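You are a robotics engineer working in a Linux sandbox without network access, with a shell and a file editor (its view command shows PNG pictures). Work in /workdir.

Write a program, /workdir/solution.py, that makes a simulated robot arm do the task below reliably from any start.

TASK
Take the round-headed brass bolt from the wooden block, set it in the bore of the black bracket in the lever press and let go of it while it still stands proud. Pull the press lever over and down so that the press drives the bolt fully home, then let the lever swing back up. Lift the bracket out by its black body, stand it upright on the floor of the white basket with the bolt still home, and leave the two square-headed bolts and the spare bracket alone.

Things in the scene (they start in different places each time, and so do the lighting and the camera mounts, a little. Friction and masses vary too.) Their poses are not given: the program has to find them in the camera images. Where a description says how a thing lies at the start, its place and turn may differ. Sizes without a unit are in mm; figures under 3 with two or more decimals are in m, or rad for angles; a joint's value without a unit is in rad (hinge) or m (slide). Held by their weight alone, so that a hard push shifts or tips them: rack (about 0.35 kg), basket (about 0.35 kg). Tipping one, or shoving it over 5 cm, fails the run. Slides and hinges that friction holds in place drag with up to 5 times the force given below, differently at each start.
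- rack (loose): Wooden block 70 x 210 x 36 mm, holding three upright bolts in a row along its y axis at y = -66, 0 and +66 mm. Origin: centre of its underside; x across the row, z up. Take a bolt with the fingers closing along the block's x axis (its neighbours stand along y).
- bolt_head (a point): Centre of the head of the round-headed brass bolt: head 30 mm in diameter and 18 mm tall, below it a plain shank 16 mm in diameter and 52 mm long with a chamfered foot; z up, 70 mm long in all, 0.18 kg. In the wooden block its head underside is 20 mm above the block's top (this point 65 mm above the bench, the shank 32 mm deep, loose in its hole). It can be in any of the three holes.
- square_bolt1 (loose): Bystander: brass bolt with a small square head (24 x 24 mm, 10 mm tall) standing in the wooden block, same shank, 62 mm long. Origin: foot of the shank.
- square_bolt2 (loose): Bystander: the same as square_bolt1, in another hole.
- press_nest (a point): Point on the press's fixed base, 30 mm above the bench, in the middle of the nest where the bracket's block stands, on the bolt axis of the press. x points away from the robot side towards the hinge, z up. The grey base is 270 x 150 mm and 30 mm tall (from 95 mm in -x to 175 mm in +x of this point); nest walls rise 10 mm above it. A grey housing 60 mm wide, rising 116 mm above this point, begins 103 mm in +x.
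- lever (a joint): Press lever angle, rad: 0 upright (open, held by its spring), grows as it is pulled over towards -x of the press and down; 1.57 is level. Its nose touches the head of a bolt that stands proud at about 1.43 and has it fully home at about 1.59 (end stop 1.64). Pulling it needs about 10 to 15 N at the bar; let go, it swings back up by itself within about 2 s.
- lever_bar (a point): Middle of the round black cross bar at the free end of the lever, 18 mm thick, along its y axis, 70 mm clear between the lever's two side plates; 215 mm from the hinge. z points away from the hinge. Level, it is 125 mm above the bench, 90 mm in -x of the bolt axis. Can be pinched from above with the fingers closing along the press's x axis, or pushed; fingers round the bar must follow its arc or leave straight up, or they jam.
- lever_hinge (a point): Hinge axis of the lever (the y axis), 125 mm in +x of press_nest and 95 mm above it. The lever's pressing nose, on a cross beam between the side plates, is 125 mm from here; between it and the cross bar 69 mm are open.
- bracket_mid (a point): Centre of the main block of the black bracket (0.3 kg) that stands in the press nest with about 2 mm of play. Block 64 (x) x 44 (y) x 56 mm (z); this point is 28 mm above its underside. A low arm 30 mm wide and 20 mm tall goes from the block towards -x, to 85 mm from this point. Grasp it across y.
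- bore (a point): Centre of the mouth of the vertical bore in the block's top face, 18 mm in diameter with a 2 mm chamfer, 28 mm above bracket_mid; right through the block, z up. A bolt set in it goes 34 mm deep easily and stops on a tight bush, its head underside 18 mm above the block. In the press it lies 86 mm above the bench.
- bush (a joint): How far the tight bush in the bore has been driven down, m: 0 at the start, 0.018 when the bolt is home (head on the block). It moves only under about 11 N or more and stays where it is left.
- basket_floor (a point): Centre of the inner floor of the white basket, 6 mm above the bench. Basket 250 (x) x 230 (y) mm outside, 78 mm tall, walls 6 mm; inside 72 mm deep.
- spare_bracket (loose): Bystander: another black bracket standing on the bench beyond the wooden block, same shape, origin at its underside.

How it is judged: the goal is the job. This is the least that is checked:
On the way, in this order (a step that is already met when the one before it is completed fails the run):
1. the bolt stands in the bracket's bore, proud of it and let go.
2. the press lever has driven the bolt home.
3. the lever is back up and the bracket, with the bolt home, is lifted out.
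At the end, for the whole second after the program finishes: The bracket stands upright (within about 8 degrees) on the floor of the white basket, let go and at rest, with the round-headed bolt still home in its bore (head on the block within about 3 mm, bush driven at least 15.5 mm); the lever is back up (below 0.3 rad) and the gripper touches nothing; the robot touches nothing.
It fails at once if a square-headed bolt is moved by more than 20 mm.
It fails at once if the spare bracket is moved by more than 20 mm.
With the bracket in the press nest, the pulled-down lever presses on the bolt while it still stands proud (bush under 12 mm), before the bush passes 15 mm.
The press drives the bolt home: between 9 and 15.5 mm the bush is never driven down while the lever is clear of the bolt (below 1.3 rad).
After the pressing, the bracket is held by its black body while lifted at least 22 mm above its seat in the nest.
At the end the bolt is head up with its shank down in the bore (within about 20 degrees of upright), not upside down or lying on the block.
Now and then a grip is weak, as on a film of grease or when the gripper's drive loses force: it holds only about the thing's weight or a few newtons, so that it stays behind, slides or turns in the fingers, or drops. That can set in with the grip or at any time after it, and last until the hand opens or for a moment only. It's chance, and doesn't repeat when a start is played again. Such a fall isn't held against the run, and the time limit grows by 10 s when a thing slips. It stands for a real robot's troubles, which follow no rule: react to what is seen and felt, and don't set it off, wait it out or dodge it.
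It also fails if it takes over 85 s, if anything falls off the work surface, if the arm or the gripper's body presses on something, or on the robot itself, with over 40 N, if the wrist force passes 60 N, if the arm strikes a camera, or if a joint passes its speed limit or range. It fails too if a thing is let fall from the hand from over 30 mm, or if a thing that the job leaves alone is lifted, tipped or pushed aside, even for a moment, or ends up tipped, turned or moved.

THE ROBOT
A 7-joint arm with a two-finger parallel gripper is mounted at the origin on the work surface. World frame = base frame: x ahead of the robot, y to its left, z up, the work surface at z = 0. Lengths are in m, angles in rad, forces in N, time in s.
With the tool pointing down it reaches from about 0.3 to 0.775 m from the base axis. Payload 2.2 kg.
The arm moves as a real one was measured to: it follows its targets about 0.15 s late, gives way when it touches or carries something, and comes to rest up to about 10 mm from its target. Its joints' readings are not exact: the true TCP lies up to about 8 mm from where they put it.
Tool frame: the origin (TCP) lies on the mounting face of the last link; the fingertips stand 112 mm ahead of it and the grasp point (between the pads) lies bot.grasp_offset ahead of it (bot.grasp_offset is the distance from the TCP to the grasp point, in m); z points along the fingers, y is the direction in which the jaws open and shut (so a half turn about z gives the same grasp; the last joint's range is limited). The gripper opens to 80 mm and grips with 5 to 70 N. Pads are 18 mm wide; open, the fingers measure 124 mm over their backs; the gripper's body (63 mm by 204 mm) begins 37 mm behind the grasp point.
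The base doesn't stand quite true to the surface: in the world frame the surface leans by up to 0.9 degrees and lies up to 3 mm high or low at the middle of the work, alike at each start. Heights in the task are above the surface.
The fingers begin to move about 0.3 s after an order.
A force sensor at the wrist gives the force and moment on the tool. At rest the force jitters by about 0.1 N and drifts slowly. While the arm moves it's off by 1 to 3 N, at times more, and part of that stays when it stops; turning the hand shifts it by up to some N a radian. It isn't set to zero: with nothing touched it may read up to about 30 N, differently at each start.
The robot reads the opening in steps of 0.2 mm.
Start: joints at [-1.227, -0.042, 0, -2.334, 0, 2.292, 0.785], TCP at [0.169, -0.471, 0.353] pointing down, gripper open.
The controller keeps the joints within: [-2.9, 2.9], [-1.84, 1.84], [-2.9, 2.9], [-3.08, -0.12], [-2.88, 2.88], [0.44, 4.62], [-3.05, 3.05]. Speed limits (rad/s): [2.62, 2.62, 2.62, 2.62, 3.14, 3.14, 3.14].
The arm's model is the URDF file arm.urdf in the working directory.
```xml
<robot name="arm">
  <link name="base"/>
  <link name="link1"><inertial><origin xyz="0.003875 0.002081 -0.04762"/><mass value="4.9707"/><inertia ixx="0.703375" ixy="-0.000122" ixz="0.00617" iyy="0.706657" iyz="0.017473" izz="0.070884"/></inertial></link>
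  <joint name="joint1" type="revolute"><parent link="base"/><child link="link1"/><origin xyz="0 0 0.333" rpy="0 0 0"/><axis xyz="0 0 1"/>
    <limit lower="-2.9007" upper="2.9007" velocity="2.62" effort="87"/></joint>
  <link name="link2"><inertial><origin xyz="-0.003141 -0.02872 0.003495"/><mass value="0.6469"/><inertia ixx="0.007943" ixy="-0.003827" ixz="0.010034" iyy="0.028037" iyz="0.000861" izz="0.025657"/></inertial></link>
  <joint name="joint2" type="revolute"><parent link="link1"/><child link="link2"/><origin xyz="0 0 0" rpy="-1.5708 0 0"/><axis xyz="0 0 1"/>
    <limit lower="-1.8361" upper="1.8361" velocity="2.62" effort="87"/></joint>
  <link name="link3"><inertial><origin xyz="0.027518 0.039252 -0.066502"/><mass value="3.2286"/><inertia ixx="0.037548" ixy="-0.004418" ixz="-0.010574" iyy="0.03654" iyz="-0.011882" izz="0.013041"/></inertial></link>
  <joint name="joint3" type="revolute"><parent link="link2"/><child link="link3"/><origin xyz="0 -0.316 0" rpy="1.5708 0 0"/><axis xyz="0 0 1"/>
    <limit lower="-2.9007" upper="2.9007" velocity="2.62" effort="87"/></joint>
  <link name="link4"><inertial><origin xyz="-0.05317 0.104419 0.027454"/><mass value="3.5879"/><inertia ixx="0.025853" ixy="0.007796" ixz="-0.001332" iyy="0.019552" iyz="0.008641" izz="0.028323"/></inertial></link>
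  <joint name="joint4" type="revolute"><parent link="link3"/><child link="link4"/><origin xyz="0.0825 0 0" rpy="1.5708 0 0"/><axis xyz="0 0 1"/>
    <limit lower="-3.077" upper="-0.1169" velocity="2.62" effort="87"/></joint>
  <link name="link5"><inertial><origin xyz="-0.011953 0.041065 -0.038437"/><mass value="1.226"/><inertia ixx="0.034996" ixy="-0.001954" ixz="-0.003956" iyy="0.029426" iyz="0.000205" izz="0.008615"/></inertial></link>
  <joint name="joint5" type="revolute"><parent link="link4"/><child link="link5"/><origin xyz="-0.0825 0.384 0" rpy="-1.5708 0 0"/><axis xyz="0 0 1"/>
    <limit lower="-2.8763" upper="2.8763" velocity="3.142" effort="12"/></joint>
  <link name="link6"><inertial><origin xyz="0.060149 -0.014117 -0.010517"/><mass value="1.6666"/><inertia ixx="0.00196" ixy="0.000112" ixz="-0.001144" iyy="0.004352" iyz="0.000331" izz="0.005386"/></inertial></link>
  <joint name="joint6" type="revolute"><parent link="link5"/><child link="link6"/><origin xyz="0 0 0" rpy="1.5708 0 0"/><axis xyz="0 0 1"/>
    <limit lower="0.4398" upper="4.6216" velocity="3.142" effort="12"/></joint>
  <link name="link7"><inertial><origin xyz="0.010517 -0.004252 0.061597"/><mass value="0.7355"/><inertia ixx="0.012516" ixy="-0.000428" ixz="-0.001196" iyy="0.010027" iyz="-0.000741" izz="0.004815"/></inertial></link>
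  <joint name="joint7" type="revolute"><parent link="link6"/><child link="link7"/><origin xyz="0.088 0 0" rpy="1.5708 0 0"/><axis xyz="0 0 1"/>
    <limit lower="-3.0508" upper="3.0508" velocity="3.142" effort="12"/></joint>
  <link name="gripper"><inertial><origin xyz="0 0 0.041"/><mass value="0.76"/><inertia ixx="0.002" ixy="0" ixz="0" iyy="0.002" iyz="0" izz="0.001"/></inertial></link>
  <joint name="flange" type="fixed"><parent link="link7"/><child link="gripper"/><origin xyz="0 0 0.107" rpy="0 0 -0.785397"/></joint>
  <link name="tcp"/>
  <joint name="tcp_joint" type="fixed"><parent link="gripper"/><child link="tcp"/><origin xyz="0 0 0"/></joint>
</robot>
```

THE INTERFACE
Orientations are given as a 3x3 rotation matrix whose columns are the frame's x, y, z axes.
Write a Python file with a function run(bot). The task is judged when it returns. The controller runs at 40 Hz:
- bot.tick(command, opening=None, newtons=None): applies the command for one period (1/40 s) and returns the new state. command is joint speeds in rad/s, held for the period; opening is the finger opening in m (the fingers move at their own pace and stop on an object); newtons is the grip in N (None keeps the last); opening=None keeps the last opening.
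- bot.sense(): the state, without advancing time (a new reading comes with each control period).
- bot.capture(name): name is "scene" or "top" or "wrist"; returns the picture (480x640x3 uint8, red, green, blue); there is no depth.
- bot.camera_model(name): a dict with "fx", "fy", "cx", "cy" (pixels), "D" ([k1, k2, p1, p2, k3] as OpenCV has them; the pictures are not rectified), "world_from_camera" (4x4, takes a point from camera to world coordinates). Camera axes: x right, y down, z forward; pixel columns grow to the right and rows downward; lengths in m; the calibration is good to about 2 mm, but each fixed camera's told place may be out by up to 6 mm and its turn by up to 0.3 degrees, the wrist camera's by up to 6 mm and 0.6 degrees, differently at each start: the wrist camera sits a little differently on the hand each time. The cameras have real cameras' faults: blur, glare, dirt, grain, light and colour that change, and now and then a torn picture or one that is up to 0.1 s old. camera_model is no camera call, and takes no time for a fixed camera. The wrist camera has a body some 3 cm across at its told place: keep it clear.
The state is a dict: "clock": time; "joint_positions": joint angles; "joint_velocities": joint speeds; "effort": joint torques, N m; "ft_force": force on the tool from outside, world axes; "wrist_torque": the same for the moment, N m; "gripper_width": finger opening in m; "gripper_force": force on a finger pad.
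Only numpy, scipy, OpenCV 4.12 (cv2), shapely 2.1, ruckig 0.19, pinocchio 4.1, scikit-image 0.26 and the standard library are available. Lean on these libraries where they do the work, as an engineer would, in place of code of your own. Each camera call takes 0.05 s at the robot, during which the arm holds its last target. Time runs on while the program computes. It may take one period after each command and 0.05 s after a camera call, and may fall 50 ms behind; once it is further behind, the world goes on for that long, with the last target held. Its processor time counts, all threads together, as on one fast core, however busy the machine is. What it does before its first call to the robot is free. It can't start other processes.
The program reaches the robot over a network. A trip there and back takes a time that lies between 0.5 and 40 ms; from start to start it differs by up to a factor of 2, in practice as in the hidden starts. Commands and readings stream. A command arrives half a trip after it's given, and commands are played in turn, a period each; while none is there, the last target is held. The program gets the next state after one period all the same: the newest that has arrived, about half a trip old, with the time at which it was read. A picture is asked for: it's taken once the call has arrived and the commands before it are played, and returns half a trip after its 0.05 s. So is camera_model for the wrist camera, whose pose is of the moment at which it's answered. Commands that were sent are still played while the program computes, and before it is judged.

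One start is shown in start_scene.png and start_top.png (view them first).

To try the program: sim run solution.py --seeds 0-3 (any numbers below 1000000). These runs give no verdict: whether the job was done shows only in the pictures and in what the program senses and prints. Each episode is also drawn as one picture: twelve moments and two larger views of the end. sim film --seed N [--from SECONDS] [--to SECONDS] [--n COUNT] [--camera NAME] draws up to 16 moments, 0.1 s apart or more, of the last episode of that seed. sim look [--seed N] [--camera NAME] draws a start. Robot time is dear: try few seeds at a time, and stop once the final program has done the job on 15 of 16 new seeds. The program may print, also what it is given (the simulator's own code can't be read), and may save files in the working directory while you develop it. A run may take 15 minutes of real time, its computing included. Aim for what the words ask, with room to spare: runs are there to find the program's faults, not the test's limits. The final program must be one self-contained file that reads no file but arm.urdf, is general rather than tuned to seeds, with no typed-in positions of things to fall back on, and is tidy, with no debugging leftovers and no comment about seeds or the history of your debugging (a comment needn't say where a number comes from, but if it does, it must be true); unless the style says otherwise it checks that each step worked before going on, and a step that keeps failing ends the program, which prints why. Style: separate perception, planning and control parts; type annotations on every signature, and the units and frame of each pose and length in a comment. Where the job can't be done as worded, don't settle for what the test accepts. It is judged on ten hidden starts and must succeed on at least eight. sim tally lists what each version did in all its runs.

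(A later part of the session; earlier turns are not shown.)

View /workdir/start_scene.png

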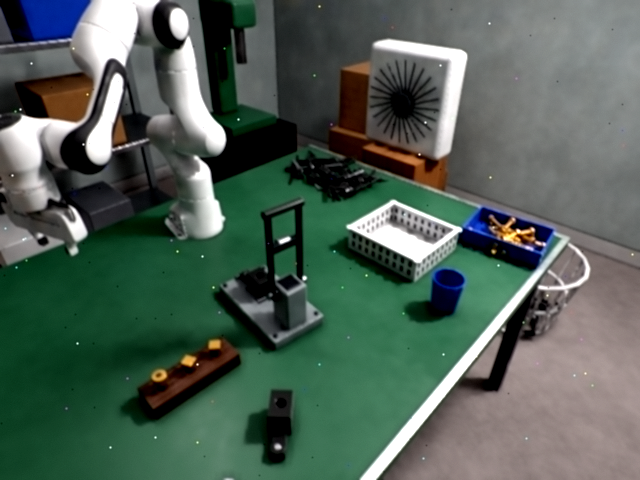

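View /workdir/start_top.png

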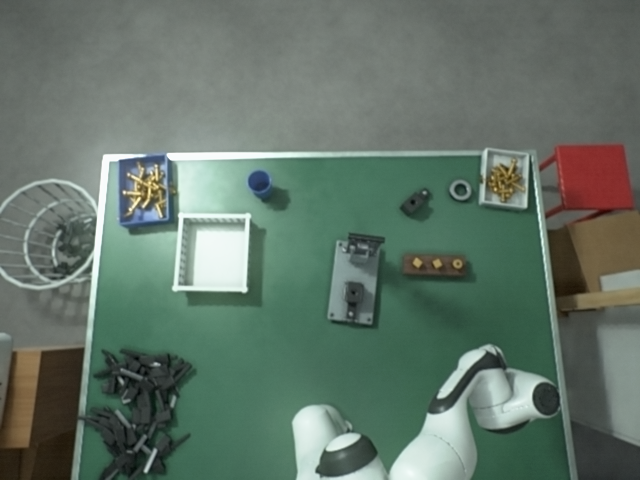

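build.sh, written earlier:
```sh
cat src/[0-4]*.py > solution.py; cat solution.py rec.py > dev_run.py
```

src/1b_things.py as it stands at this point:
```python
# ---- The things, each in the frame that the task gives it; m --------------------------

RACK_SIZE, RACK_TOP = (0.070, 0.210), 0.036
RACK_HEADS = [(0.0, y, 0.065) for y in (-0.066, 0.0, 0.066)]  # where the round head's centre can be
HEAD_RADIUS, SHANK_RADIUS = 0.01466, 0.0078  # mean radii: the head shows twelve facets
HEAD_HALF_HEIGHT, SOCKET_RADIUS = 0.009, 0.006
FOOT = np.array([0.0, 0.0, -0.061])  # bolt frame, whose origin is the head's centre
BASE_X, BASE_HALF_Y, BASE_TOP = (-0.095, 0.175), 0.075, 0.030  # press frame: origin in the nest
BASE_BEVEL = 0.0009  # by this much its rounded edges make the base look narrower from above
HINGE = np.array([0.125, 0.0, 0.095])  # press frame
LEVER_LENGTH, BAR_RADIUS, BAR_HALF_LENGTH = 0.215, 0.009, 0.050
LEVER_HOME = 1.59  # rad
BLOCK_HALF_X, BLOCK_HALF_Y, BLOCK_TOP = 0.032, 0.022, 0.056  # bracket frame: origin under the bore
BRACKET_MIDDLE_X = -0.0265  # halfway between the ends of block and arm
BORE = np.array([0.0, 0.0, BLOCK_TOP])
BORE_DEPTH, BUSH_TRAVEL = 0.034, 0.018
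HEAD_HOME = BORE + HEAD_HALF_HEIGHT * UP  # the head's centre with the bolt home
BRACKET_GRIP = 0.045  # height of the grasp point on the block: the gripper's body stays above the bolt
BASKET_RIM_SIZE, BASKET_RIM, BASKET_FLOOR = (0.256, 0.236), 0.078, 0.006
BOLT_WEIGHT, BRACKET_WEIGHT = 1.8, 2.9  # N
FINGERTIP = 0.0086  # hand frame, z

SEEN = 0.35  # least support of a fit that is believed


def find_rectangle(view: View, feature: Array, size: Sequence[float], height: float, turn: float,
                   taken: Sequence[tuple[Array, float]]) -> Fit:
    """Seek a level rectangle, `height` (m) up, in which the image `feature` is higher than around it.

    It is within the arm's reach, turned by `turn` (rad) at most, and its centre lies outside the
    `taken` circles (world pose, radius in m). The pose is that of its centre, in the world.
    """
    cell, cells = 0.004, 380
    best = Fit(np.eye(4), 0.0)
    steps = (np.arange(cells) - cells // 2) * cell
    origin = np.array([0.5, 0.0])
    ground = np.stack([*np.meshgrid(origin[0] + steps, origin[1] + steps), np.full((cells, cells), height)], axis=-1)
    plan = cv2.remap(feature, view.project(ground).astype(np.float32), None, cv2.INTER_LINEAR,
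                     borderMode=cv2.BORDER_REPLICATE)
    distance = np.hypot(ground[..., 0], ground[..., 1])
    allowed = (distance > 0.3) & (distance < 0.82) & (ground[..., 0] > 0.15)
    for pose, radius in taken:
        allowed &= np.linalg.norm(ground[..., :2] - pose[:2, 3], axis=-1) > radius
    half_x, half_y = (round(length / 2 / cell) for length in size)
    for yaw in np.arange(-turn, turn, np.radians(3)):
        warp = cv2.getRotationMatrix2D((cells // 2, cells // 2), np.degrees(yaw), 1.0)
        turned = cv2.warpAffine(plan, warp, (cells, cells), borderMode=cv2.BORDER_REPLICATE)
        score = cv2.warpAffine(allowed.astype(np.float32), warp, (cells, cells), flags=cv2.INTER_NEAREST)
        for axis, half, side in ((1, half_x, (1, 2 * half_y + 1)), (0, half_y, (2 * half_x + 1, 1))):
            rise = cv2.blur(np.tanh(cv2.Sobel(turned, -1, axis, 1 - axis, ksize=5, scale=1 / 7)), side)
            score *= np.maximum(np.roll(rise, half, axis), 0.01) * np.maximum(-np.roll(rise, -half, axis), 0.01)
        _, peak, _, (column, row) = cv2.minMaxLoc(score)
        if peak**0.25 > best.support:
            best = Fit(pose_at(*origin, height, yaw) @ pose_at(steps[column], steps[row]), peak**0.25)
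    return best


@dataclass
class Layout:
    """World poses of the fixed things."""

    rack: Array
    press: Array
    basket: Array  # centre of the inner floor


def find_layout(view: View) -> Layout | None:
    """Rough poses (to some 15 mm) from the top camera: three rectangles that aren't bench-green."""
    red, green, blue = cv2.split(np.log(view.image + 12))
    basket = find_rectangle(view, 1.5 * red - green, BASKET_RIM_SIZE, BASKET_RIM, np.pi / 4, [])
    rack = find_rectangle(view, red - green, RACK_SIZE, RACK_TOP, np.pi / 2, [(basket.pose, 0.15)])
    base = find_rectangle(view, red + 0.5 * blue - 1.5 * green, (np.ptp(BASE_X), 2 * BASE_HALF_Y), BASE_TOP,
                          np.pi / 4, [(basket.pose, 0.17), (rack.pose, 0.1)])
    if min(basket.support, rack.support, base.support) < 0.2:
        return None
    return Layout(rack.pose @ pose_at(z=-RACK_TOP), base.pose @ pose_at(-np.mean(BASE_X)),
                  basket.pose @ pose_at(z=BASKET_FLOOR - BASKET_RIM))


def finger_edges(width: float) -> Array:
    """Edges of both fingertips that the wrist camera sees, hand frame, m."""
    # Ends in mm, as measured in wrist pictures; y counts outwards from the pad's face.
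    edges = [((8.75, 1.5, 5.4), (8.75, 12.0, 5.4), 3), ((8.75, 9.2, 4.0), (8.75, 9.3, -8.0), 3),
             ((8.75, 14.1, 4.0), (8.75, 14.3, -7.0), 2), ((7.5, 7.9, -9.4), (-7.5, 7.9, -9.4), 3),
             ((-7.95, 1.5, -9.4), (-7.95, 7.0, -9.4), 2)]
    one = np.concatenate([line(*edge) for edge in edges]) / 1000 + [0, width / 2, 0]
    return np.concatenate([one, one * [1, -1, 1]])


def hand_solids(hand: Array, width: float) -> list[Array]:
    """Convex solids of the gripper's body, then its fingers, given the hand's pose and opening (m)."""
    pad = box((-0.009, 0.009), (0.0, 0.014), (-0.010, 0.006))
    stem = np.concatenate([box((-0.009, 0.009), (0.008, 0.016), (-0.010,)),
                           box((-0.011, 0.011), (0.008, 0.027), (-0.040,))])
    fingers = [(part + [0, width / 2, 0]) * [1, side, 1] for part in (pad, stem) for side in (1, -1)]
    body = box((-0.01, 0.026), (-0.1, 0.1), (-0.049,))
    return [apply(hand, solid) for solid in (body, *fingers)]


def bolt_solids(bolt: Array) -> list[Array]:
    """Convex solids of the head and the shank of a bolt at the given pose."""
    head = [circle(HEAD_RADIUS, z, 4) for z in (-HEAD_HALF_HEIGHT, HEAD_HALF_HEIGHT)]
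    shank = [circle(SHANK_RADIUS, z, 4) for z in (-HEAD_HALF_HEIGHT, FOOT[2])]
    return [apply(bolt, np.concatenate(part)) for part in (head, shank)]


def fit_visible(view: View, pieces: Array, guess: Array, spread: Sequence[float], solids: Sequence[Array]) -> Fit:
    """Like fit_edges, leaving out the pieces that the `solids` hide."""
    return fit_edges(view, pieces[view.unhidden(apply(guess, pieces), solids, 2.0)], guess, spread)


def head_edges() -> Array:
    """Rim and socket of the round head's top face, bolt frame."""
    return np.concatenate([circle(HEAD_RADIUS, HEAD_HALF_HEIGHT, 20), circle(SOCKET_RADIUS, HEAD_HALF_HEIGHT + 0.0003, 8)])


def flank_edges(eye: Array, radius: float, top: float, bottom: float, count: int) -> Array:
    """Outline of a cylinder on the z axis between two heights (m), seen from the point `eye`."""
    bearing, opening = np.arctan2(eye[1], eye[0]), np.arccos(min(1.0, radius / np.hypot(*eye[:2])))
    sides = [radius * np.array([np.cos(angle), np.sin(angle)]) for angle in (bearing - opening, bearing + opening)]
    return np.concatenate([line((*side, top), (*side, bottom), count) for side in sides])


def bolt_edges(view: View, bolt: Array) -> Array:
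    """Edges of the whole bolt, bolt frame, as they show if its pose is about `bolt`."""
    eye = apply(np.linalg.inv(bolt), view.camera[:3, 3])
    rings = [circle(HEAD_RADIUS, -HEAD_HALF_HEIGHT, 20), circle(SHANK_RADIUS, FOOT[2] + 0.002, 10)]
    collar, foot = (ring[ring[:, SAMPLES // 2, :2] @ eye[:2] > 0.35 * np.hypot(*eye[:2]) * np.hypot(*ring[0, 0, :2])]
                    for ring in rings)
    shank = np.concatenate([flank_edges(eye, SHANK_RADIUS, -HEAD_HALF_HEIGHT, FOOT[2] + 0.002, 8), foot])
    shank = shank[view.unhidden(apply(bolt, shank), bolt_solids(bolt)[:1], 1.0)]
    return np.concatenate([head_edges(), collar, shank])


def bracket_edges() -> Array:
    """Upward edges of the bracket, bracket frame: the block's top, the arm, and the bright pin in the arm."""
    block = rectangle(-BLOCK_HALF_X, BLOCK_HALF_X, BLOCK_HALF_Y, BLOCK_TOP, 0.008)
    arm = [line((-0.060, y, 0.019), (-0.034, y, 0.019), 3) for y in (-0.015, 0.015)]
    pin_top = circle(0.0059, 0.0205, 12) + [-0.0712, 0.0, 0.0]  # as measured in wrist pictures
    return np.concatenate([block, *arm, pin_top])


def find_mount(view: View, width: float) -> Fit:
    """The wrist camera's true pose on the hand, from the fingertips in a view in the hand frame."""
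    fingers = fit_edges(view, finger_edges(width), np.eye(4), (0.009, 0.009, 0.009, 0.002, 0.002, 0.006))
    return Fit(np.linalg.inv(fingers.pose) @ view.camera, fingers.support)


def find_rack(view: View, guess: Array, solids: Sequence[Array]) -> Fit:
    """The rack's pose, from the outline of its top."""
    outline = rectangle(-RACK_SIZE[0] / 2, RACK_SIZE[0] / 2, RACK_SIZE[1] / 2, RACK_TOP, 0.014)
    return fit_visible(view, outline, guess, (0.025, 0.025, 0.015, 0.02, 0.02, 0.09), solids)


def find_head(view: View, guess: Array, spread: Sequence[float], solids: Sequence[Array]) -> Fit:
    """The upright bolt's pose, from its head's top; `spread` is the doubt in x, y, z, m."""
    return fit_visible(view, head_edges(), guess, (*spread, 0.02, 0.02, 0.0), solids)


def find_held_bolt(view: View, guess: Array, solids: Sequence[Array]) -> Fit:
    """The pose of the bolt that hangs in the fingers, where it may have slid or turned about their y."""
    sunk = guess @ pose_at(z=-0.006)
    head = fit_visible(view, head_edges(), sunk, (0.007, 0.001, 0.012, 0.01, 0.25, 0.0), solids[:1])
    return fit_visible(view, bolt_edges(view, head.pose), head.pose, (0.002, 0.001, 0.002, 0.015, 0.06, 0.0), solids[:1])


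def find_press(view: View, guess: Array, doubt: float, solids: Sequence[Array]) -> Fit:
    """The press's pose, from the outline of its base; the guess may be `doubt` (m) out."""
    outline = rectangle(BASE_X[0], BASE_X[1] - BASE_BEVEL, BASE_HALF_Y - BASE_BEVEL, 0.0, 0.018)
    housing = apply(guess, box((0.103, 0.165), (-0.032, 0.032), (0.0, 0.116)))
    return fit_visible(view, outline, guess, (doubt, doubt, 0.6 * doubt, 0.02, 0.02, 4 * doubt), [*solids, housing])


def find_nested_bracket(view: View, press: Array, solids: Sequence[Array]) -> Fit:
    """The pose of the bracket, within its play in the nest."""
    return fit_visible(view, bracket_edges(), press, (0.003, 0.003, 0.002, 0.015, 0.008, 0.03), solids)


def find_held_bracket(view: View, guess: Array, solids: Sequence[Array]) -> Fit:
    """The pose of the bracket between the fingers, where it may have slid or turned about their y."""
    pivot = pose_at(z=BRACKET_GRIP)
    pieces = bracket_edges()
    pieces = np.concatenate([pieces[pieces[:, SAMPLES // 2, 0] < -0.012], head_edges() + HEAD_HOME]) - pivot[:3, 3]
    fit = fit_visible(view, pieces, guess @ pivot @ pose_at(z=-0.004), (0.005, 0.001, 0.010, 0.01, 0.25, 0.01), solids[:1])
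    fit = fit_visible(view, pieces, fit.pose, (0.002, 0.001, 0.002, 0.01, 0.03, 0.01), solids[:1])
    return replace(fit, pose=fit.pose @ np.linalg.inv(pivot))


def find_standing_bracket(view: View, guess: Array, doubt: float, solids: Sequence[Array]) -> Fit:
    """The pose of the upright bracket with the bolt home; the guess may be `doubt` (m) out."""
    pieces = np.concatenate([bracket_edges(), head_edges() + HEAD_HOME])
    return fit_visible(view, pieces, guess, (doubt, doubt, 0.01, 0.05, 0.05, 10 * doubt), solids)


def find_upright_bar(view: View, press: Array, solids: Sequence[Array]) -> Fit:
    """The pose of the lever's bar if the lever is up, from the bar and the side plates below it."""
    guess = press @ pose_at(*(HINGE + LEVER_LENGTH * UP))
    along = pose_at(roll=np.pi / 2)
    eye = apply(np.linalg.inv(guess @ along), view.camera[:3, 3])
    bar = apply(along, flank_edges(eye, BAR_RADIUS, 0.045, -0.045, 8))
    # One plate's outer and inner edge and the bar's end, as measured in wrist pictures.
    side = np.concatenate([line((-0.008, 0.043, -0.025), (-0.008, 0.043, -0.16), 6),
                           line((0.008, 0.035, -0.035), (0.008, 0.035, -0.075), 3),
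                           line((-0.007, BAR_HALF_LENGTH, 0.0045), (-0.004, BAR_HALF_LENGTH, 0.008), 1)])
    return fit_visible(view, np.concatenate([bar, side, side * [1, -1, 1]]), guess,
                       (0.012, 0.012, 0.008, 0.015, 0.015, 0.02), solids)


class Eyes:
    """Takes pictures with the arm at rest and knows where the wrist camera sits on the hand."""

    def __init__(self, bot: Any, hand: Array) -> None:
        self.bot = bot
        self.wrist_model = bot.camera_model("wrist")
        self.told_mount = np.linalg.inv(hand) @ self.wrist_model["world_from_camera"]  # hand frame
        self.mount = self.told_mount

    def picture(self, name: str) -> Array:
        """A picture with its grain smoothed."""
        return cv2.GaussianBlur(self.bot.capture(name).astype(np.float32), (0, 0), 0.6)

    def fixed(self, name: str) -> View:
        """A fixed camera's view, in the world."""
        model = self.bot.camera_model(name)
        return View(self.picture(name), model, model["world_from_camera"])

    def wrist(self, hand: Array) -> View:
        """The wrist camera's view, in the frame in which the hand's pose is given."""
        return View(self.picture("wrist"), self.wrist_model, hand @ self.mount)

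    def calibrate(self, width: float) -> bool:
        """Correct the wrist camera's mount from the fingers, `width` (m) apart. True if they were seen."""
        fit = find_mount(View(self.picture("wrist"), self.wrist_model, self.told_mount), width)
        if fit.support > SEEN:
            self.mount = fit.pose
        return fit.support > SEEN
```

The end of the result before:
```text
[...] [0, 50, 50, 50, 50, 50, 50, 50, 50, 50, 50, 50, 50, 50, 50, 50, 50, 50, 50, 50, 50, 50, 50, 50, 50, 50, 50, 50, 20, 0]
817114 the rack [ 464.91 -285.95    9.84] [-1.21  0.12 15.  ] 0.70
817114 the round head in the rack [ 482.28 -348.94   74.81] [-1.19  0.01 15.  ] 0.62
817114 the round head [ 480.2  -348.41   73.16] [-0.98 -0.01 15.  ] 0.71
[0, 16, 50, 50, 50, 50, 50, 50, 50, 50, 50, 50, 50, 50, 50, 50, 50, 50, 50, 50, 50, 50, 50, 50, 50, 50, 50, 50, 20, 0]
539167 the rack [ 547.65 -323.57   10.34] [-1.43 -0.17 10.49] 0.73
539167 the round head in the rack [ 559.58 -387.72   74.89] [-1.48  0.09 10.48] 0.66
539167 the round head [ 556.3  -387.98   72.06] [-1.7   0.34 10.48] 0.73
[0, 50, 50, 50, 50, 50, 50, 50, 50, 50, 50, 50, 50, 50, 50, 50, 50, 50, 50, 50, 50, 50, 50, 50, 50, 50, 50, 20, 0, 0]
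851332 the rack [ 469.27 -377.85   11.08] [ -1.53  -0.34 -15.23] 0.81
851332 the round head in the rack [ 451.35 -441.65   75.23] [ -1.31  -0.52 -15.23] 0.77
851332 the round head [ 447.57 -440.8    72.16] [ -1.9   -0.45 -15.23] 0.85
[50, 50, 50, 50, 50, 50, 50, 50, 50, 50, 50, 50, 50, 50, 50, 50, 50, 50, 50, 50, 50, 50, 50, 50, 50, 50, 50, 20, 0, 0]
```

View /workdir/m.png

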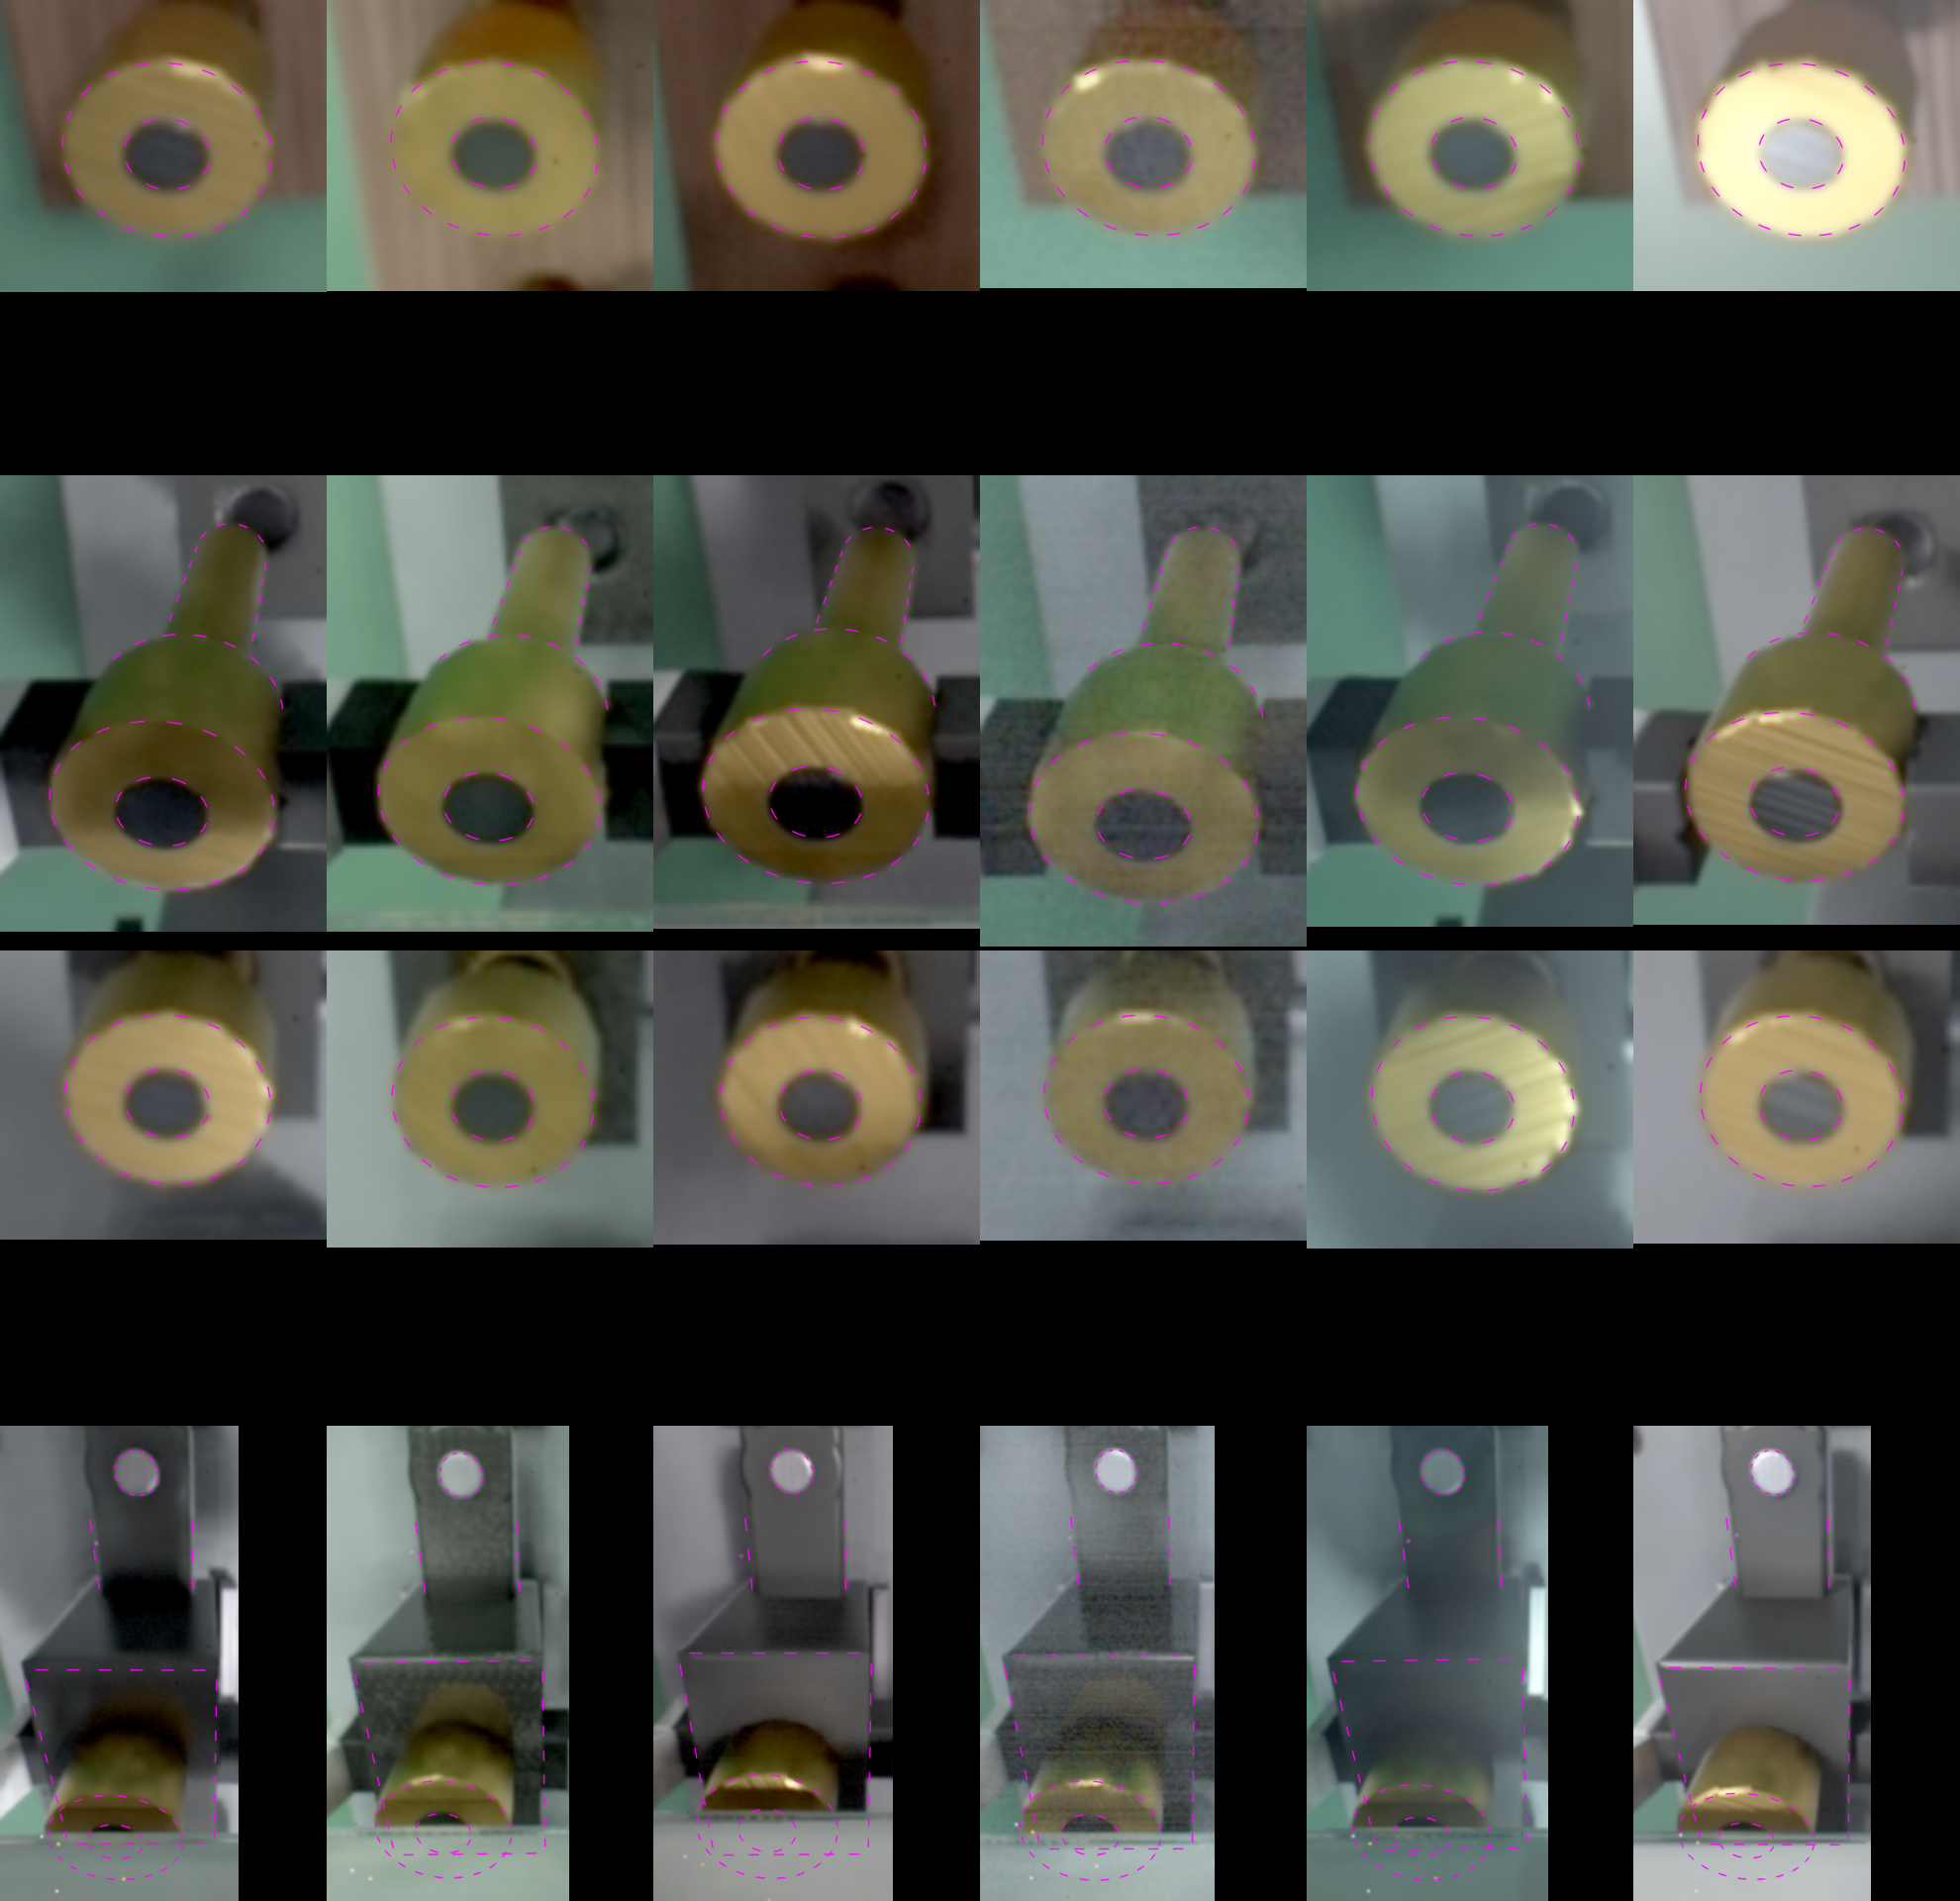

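```bash
cd /workdir; sed -i 's/BRACKET_GRIP = 0.045/BRACKET_GRIP = 0.047/' src/1b_things.py; sh build.sh; sim run dev_run.py --seeds 9-20 > r.txt; grep -v "done:\|drawn" r.txt | cut -c1-150
```

```text
seed 9: ran (36.86 s, 0.47 s of it while the program computed)
  peaks (forces smoothed over 0.04 s; joint_speed as a share of its limit): {'wrist_N': 36.66, 'joint_speed': 0.61}
  printed:
      8.2 s     the bolt in the fingers [-0.2 -0.5 -1.9] [-179.8   -0.3   -0. ] 0.57
      8.4 s  DBG miss [  0.4  -6.  -18.2]
      9.1 s     the bolt in the fingers [ 0.2 -0.4  0. ] [-179.7    0.    -0. ] 0.51
      9.3 s  DBG miss [0.3 0.3 2.1]
     11.8 s  DBG short 1.9 [0.2 0.2 0. ]
     13.4 s  DBG head [ 1.3  0.2 14.5]
     15.0 s  DBG bar [-1.5  0.   2.4]
     20.8 s  DBG pressed [ 2.2 34.4]
     23.4 s  DBG bar [-1.5  0.   2.2]
     25.1 s  DBG head [ 1.2  0.3 -2.2]
     26.9 s  DBG grip 0.043680000000000004 69.89605531096458
     28.0 s     the bracket in the fingers [ 0.9  0.7 46.3] [-179.7   -0.1  180. ] 0.49
     31.8 s     the bracket in the fingers [ 0.8  0.5 46.3] [-179.9   -0.   179.9] 0.46
     33.4 s  DBG placed [510.  427.   11.3]
     35.5 s     the bracket upright in the basket [510.4 424.9   9.8] [-0.7  0.5 11.6] 0.80
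    LOG d/log_682563.pkl
seed 10: ran (36.55 s, 0.35 s of it while the program computed)
  peaks (forces smoothed over 0.04 s; joint_speed as a share of its limit): {'wrist_N': 35.27, 'joint_speed': 0.59}
  printed:
      8.1 s     the bolt in the fingers [ 0.  -0.4 -1.7] [-179.6    0.2   -0. ] 0.64
      8.2 s  DBG miss [  6.3  -4.3 -19.5]
      9.0 s     the bolt in the fingers [-0.  -0.4 -1.8] [-179.7    0.2   -0. ] 0.61
      9.2 s  DBG miss [-0.6  0.6 -0. ]
     11.5 s  DBG short 0.6 [0.3 0.3 0.1]
     13.2 s  DBG head [ 1.1 -0.4 16.4]
     14.7 s  DBG bar [ 3.9 -2.5  2.7]
     20.5 s  DBG pressed [ 4.  32.8]
     23.5 s  DBG bar [ 4.  -2.9  2.2]
     25.3 s  DBG head [ 0.9 -0.3 -0.1]
     27.1 s  DBG grip 0.043680000000000004 69.93555843830109
     28.2 s     the bracket in the fingers [ 1.9 -0.2 45.5] [-179.7   -1.4 -178.9] 0.37
     31.5 s     the bracket in the fingers [ 2.2  0.7 45.1] [-179.1   -1.3 -179.5] 0.54
     33.2 s  DBG placed [512.7 405.    9.6]
     35.2 s     the bracket upright in the basket [512.8 404.3  10.5] [ 0.9 -0.2 -6.3] 0.72
    LOG d/log_846426.pkl
seed 11: ran (37.59 s, 0.62 s of it while the program computed)
  peaks (forces smoothed over 0.04 s; joint_speed as a share of its limit): {'wrist_N': 33.87, 'joint_speed': 0.63}
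  printed:
      9.0 s     the bolt in the fingers [ 1.2 -1.  -2.5] [179.8   1.4  -0. ] 0.62
      9.2 s  DBG miss [ 13.4  -1.1 -19.3]
      9.9 s     the bolt in the fingers [ 1.3 -1.  -2.6] [179.8   1.4  -0. ] 0.56
     10.1 s  DBG miss [-0.7 -0.6 -0.3]
     12.8 s  DBG short 1.7 [ 0.   0.  -0.1]
     14.5 s  DBG head [ 1.  -0.3 15.2]
     16.0 s  DBG bar [ 2.8 -3.   1.6]
     21.8 s  DBG pressed [ 2.8 31.4]
     24.8 s  DBG bar [ 2.8 -3.4  2.8]
     26.6 s  DBG head [ 1.3  0.1 -2.3]
     28.4 s  DBG grip 0.043680000000000004 69.83203254640102
     29.6 s     the bracket in the fingers [ 1.5 -0.2 45. ] [179.8   0.6 179.7] 0.51
     32.6 s     the bracket in the fingers [ 2.6 -1.5 46.1] [ 178.9   -1.9 -179.2] 0.47
     34.2 s  DBG placed [460.6 323.1  10.8]
     36.2 s     the bracket upright in the basket [460.8 322.1  10.6] [  0.2  -0.7 -12.1] 0.72
    LOG d/log_642818.pkl
seed 12: ran (36.53 s, 0.24 s of it while the program computed)
  peaks (forces smoothed over 0.04 s; joint_speed as a share of its limit): {'wrist_N': 38.03, 'joint_speed': 0.64}
  printed:
      8.6 s     the bolt in the fingers [ 2.1 -0.5 -3.5] [178.9  -1.    0. ] 0.57
      8.8 s  DBG miss [  1.3  -7.9 -20.7]
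      9.5 s     the bolt in the fingers [ 2.2 -0.5 -3.5] [179.   -0.5   0. ] 0.51
      9.7 s  DBG miss [ 0.1  0.8 -0.1]
     11.8 s  DBG short 0.8 [0.1 0.5 0.1]
     13.6 s  DBG head [-0.2  1.4 18. ]
     15.1 s  DBG bar [-0.4 -2.2  2.2]
     20.9 s  DBG pressed [ 2.3 35.7]
     23.9 s  DBG bar [-0.8 -2.5  2. ]
     25.7 s  DBG head [-0.2  0.4  0.5]
     27.5 s  DBG grip 0.043680000000000004 69.97986987233162
     28.3 s     the bracket in the fingers [ 2.1  0.  45.2] [-179.8    0.4 -180. ] 0.46
     31.4 s     the bracket in the fingers [ 2.1  0.2 46. ] [-179.5    0.2  179.9] 0.45
     33.1 s  DBG placed [498.2 307.6   9.1]
     35.1 s     the bracket upright in the basket [497.7 305.6   9.7] [-0.5 -0.  -9.5] 0.79
    LOG d/log_756450.pkl
seed 13: ran (36.87 s, 0.43 s of it while the program computed)
  peaks (forces smoothed over 0.04 s; joint_speed as a share of its limit): {'wrist_N': 34.88, 'joint_speed': 0.61}
  printed:
      8.6 s     the bolt in the fingers [ 0.6 -0.7 -2.6] [179.5  -0.7   0. ] 0.56
      8.8 s  DBG miss [  0.3  -5.7 -20.4]
      9.5 s     the bolt in the fingers [ 0.5 -0.8 -2.6] [179.6  -0.6   0. ] 0.48
      9.7 s  DBG miss [-0.6  0.9  0.1]
     11.9 s  DBG short 0.7 [0.7 0.  0.1]
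     13.6 s  DBG head [ 0.7  0.3 16.5]
     15.1 s  DBG bar [ 3.  -3.7  1.3]
     20.9 s  DBG pressed [ 3.6 32.1]
     23.9 s  DBG bar [ 2.5 -3.9  1. ]
     25.6 s  DBG head [0.3 0.3 0.5]
     27.5 s  DBG grip 0.043680000000000004 69.99725706875324
     28.6 s     the bracket in the fingers [ 1.  -0.1 44.6] [-179.8    0.1  179.9] 0.55
     31.8 s     the bracket in the fingers [ 0.8 -0.1 44.1] [-180.     0.9  179.7] 0.39
     33.4 s  DBG placed [498.7 363.7  10.2]
     35.5 s     the bracket upright in the basket [498.7 362.3   9.6] [ 0.2  0.5 11.9] 0.78
    LOG d/log_845404.pkl
seed 14: ran (37.56 s, 0.49 s of it while the program computed)
  peaks (forces smoothed over 0.04 s; joint_speed as a share of its limit): {'wrist_N': 33.95, 'joint_speed': 0.61}
  printed:
      8.5 s     the bolt in the fingers [ 0.4 -0.6 -1.6] [179.8  -0.1  -0. ] 0.64
      8.7 s  DBG miss [ 12.6  -6.6 -18.6]
      9.5 s     the bolt in the fingers [ 0.2 -0.7 -1.4] [179.8  -0.4  -0. ] 0.64
      9.7 s  DBG miss [-0.5  0.3 -0.3]
     12.3 s  DBG short 1.3 [0.5 0.7 0.1]
     14.0 s  DBG head [ 0.2 -0.7 13.4]
     15.5 s  DBG bar [-0.5 -7.2  5.9]
     21.3 s  DBG pressed [ 3.7 31.2]
     24.7 s  DBG bar [-0.7 -7.5  5.5]
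     26.5 s  DBG head [ 0.7 -0.4 -3.1]
     28.2 s  DBG grip 0.043680000000000004 69.95469599962234
     29.4 s     the bracket in the fingers [ 0.7  0.8 44.7] [-179.5    2.3  179.9] 0.46
     32.5 s     the bracket in the fingers [ 2.4 -1.2 48. ] [ 179.6   -2.3 -178.6] 0.48
     34.1 s  DBG placed [589.9 273.3  10.4]
     36.1 s     the bracket upright in the basket [590.  270.6   9.3] [-0.9 -0.1 -9.8] 0.73
    LOG d/log_820871.pkl
seed 15: ran (37.68 s, 0.43 s of it while the program computed)
  peaks (forces smoothed over 0.04 s; joint_speed as a share of its limit): {'wrist_N': 32.3, 'joint_speed': 0.62}
  printed:
      8.3 s     the bolt in the fingers [ 0.9 -1.  10.1] [-179.7   -0.2    0. ] 0.62
      8.5 s  DBG miss [11.2 -8.7 -8. ]
      9.1 s     the bolt in the fingers [ 1.  -0.9 10. ] [-179.7   -0.3    0. ] 0.63
      9.3 s  DBG miss [-0.9 -0.  -0.3]
     11.5 s  DBG short 1.2 [ 0.5 -0.2  0.2]
     13.1 s  DBG head [ 2.2 -0.2 15.3]
     14.7 s  DBG bar [ 5.4 -0.6  2.5]
     20.3 s  DBG pressed [ 7.3 30.1]
     23.6 s  DBG bar [ 6.  -0.7  2.2]
     25.4 s  DBG head [ 1.9 -0.7 -2.8]
     27.6 s  DBG grip 0.043680000000000004 69.98905643820763
     28.8 s     the bracket in the fingers [ 2.8 -0.9 52.7] [179.5  -1.6 179.4] 0.31
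     29.0 s     the bracket in the fingers [ 2.9 -0.8 52.7] [179.3  -1.9 179.2] 0.36
     32.6 s     the bracket in the fingers [ 3.3 -0.1 50.1] [-179.8   -2.7  179.5] 0.42
     34.3 s  DBG placed [520.  436.1  10.2]
     36.3 s     the bracket upright in the basket [520.5 434.3   9.1] [-0.1 -0.3 -6.3] 0.82
    LOG d/log_676506.pkl
seed 16: ran (38.66 s, 0.51 s of it while the program computed)
  peaks (forces smoothed over 0.04 s; joint_speed as a share of its limit): {'wrist_N': 35.19, 'joint_speed': 0.63}
  printed:
      8.8 s     the bolt in the fingers [ 2.3 -0.8 -4.2] [179.   -0.5   0. ] 0.61
      9.0 s  DBG miss [  8.9   3.5 -21.5]
      9.8 s     the bolt in the fingers [ 2.3 -0.8 -4.2] [179.1  -0.3   0. ] 0.52
     10.0 s  DBG miss [-0.5  0.3  0.3]
     12.7 s  DBG short 2.2 [ 0.2  0.  -0.2]
     14.3 s  DBG head [ 1.1  0.  16.5]
     15.9 s  DBG bar [-0.7 -0.3 -6.4]
     21.7 s  DBG pressed [ 3.9 33.6]
     25.1 s  DBG bar [0.6 0.2 3.1]
     26.9 s  DBG head [0.4 0.6 0.5]
     28.6 s  DBG grip 0.043680000000000004 69.87913727760315
     29.8 s     the bracket in the fingers [ 1.3  0.5 43.9] [-179.5    0.7  179.4] 0.38
     33.5 s     the bracket in the fingers [ 1.6  1.  43.9] [-179.2    0.5  179.2] 0.46
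     35.2 s  DBG placed [480.2 403.8   9.6]
     37.2 s     the bracket upright in the basket [480.5 402.5  10.1] [ 0.3 -0.   5.9] 0.78
    LOG d/log_617740.pkl
seed 17: ran (38.14 s, 0.47 s of it while the program computed)
  peaks (forces smoothed over 0.04 s; joint_speed as a share of its limit): {'wrist_N': 33.62, 'joint_speed': 0.62}
  printed:
      8.7 s     the bolt in the fingers [ 1.5 -0.6 -2.8] [179.9  -0.6  -0. ] 0.62
      8.9 s  DBG miss [ 14.   -8.4 -20.2]
      9.7 s     the bolt in the fingers [ 1.6 -0.5 -2.9] [179.7  -0.5  -0. ] 0.59
      9.8 s  DBG miss [-0.9  0.2  0. ]
     12.5 s  DBG short 2.1 [ 0.3  0.2 -0.1]
     14.2 s  DBG head [ 1.1 -0.1 15.5]
     15.8 s  DBG bar [ 2.8 -7.5  1.8]
     21.5 s  DBG pressed [ 2.6 31. ]
     24.9 s  DBG bar [ 2.4 -7.7  1.1]
     26.7 s  DBG head [ 0.8  0.2 -0.1]
     28.5 s  DBG grip 0.043680000000000004 69.98312763869762
     29.7 s     the bracket in the fingers [ 2.6 -0.5 49.4] [ 179.5   -2.7 -179.9] 0.38
     33.1 s     the bracket in the fingers [ 1.4  0.3 43.4] [-179.9    1.1  179.7] 0.48
     34.8 s  DBG placed [604.7 354.7   9.5]
     36.8 s     the bracket upright in the basket [604.6 353.7  10.2] [-0.1 -0.1 -3.6] 0.81
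    LOG d/log_897276.pkl
seed 18: ran (30.27 s, 0.51 s of it while the program computed)
  peaks (forces smoothed over 0.04 s; joint_speed as a share of its limit): {'wrist_N': 34.63, 'joint_speed': 0.63}
  printed:
      8.5 s     the bolt in the fingers [ 0.5 -0.5 -2.4] [-179.9   -0.1    0. ] 0.62
      8.7 s  DBG miss [  6.8  -4.1 -19.8]
      9.4 s     the bolt in the fingers [ 0.7 -0.5 -2.5] [-179.8   -0.1    0. ] 0.55
      9.6 s  DBG miss [-0.5  0.7 -0. ]
     12.2 s  DBG short 1.2 [ 0.4  0.  -0.1]
     14.0 s  DBG head [ 0.1 -0.1 18.1]
     15.5 s  DBG bar [-0.4 -5.5  4. ]
     21.3 s  DBG pressed [ 2.2 31.7]
     24.4 s  DBG bar [-0.7 -5.7  3.9]
     26.1 s  DBG head [ 0.7 -0.2  0.3]
     27.9 s  DBG grip 0.043680000000000004 69.94765676558018
     28.6 s     the bracket in the fingers [ 3.9 -0.4 60.9] [-179.9   -1.1 -179.9] 0.60
    Stopped: the bracket slipped out of the fingers
    LOG d/log_702955.pkl
seed 19: ran (36.93 s, 0.26 s of it while the program computed)
  peaks (forces smoothed over 0.04 s; joint_speed as a share of its limit): {'wrist_N': 32.79, 'joint_speed': 0.63}
  printed:
      8.5 s     the bolt in the fingers [ 2.8 -0.7 -5.1] [179.2  -0.5  -0. ] 0.53
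      8.6 s  DBG miss [  0.   -9.3 -21.9]
      9.4 s     the bolt in the fingers [ 2.7 -0.7 -5. ] [179.4  -0.3   0. ] 0.45
      9.6 s  DBG miss [-0.5  0.6 -0.5]
     11.7 s  DBG short 0.7 [ 0.3  0.1 -0.1]
     13.4 s  DBG head [ 1.   1.  16.6]
     15.0 s  DBG bar [2.6 0.9 2.8]
     20.7 s  DBG pressed [ 5.2 30.1]
     23.7 s  DBG bar [2.7 0.7 2.8]
     25.5 s  DBG head [ 1.   0.6 -0.7]
     27.2 s  DBG grip 0.043680000000000004 69.89404454827309
     28.4 s     the bracket in the fingers [ 1.1 -0.1 45.4] [-180.    -0.6  179.8] 0.46
     31.9 s     the bracket in the fingers [ 0.9  0.2 43.5] [179.6   1.2 179.4] 0.52
     33.5 s  DBG placed [452.9 436.9  10.4]
     35.5 s     the bracket upright in the basket [452.9 435.3  10.4] [0.1 0.  5.7] 0.75
    LOG d/log_817651.pkl
seed 20: ran (38.15 s, 0.9 s of it while the program computed)
  peaks (forces smoothed over 0.04 s; joint_speed as a share of its limit): {'wrist_N': 34.74, 'joint_speed': 0.62}
  printed:
      8.6 s     the bolt in the fingers [ 2.7 -0.7 -3.8] [179.9  -0.3   0. ] 0.67
      8.8 s  DBG miss [  8.9   2.8 -20.9]
      9.5 s     the bolt in the fingers [ 3.  -0.7 -4.1] [-179.9   -0.2    0. ] 0.57
      9.7 s  DBG miss [ 0.1  0.7 -0. ]
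     12.4 s  DBG short 1.4 [-0.1 -0.   0.1]
     14.1 s  DBG head [ 1.2  1.  15.3]
     15.6 s  DBG bar [ 2.2 -2.1  0.8]
     21.4 s  DBG pressed [ 2.8 31.8]
     24.8 s  DBG bar [ 2.  -2.1  0.8]
     26.6 s  DBG head [ 1.2  0.4 -1.5]
     28.4 s  DBG grip 0.043680000000000004 69.93935868144035
     29.6 s     the bracket in the fingers [ 4.3 -0.  51.5] [ 179.8   -6.  -179.8] 0.42
     33.0 s     the bracket in the fingers [ 2.   0.3 45.6] [-179.7   -0.3  179.9] 0.45
     34.7 s  DBG placed [501.  372.3  10. ]
     36.7 s     the bracket upright in the basket [501.8 369.7  10.2] [-0.8 -0.3 11.9] 0.77
    LOG d/log_890532.pkl
12 run
```

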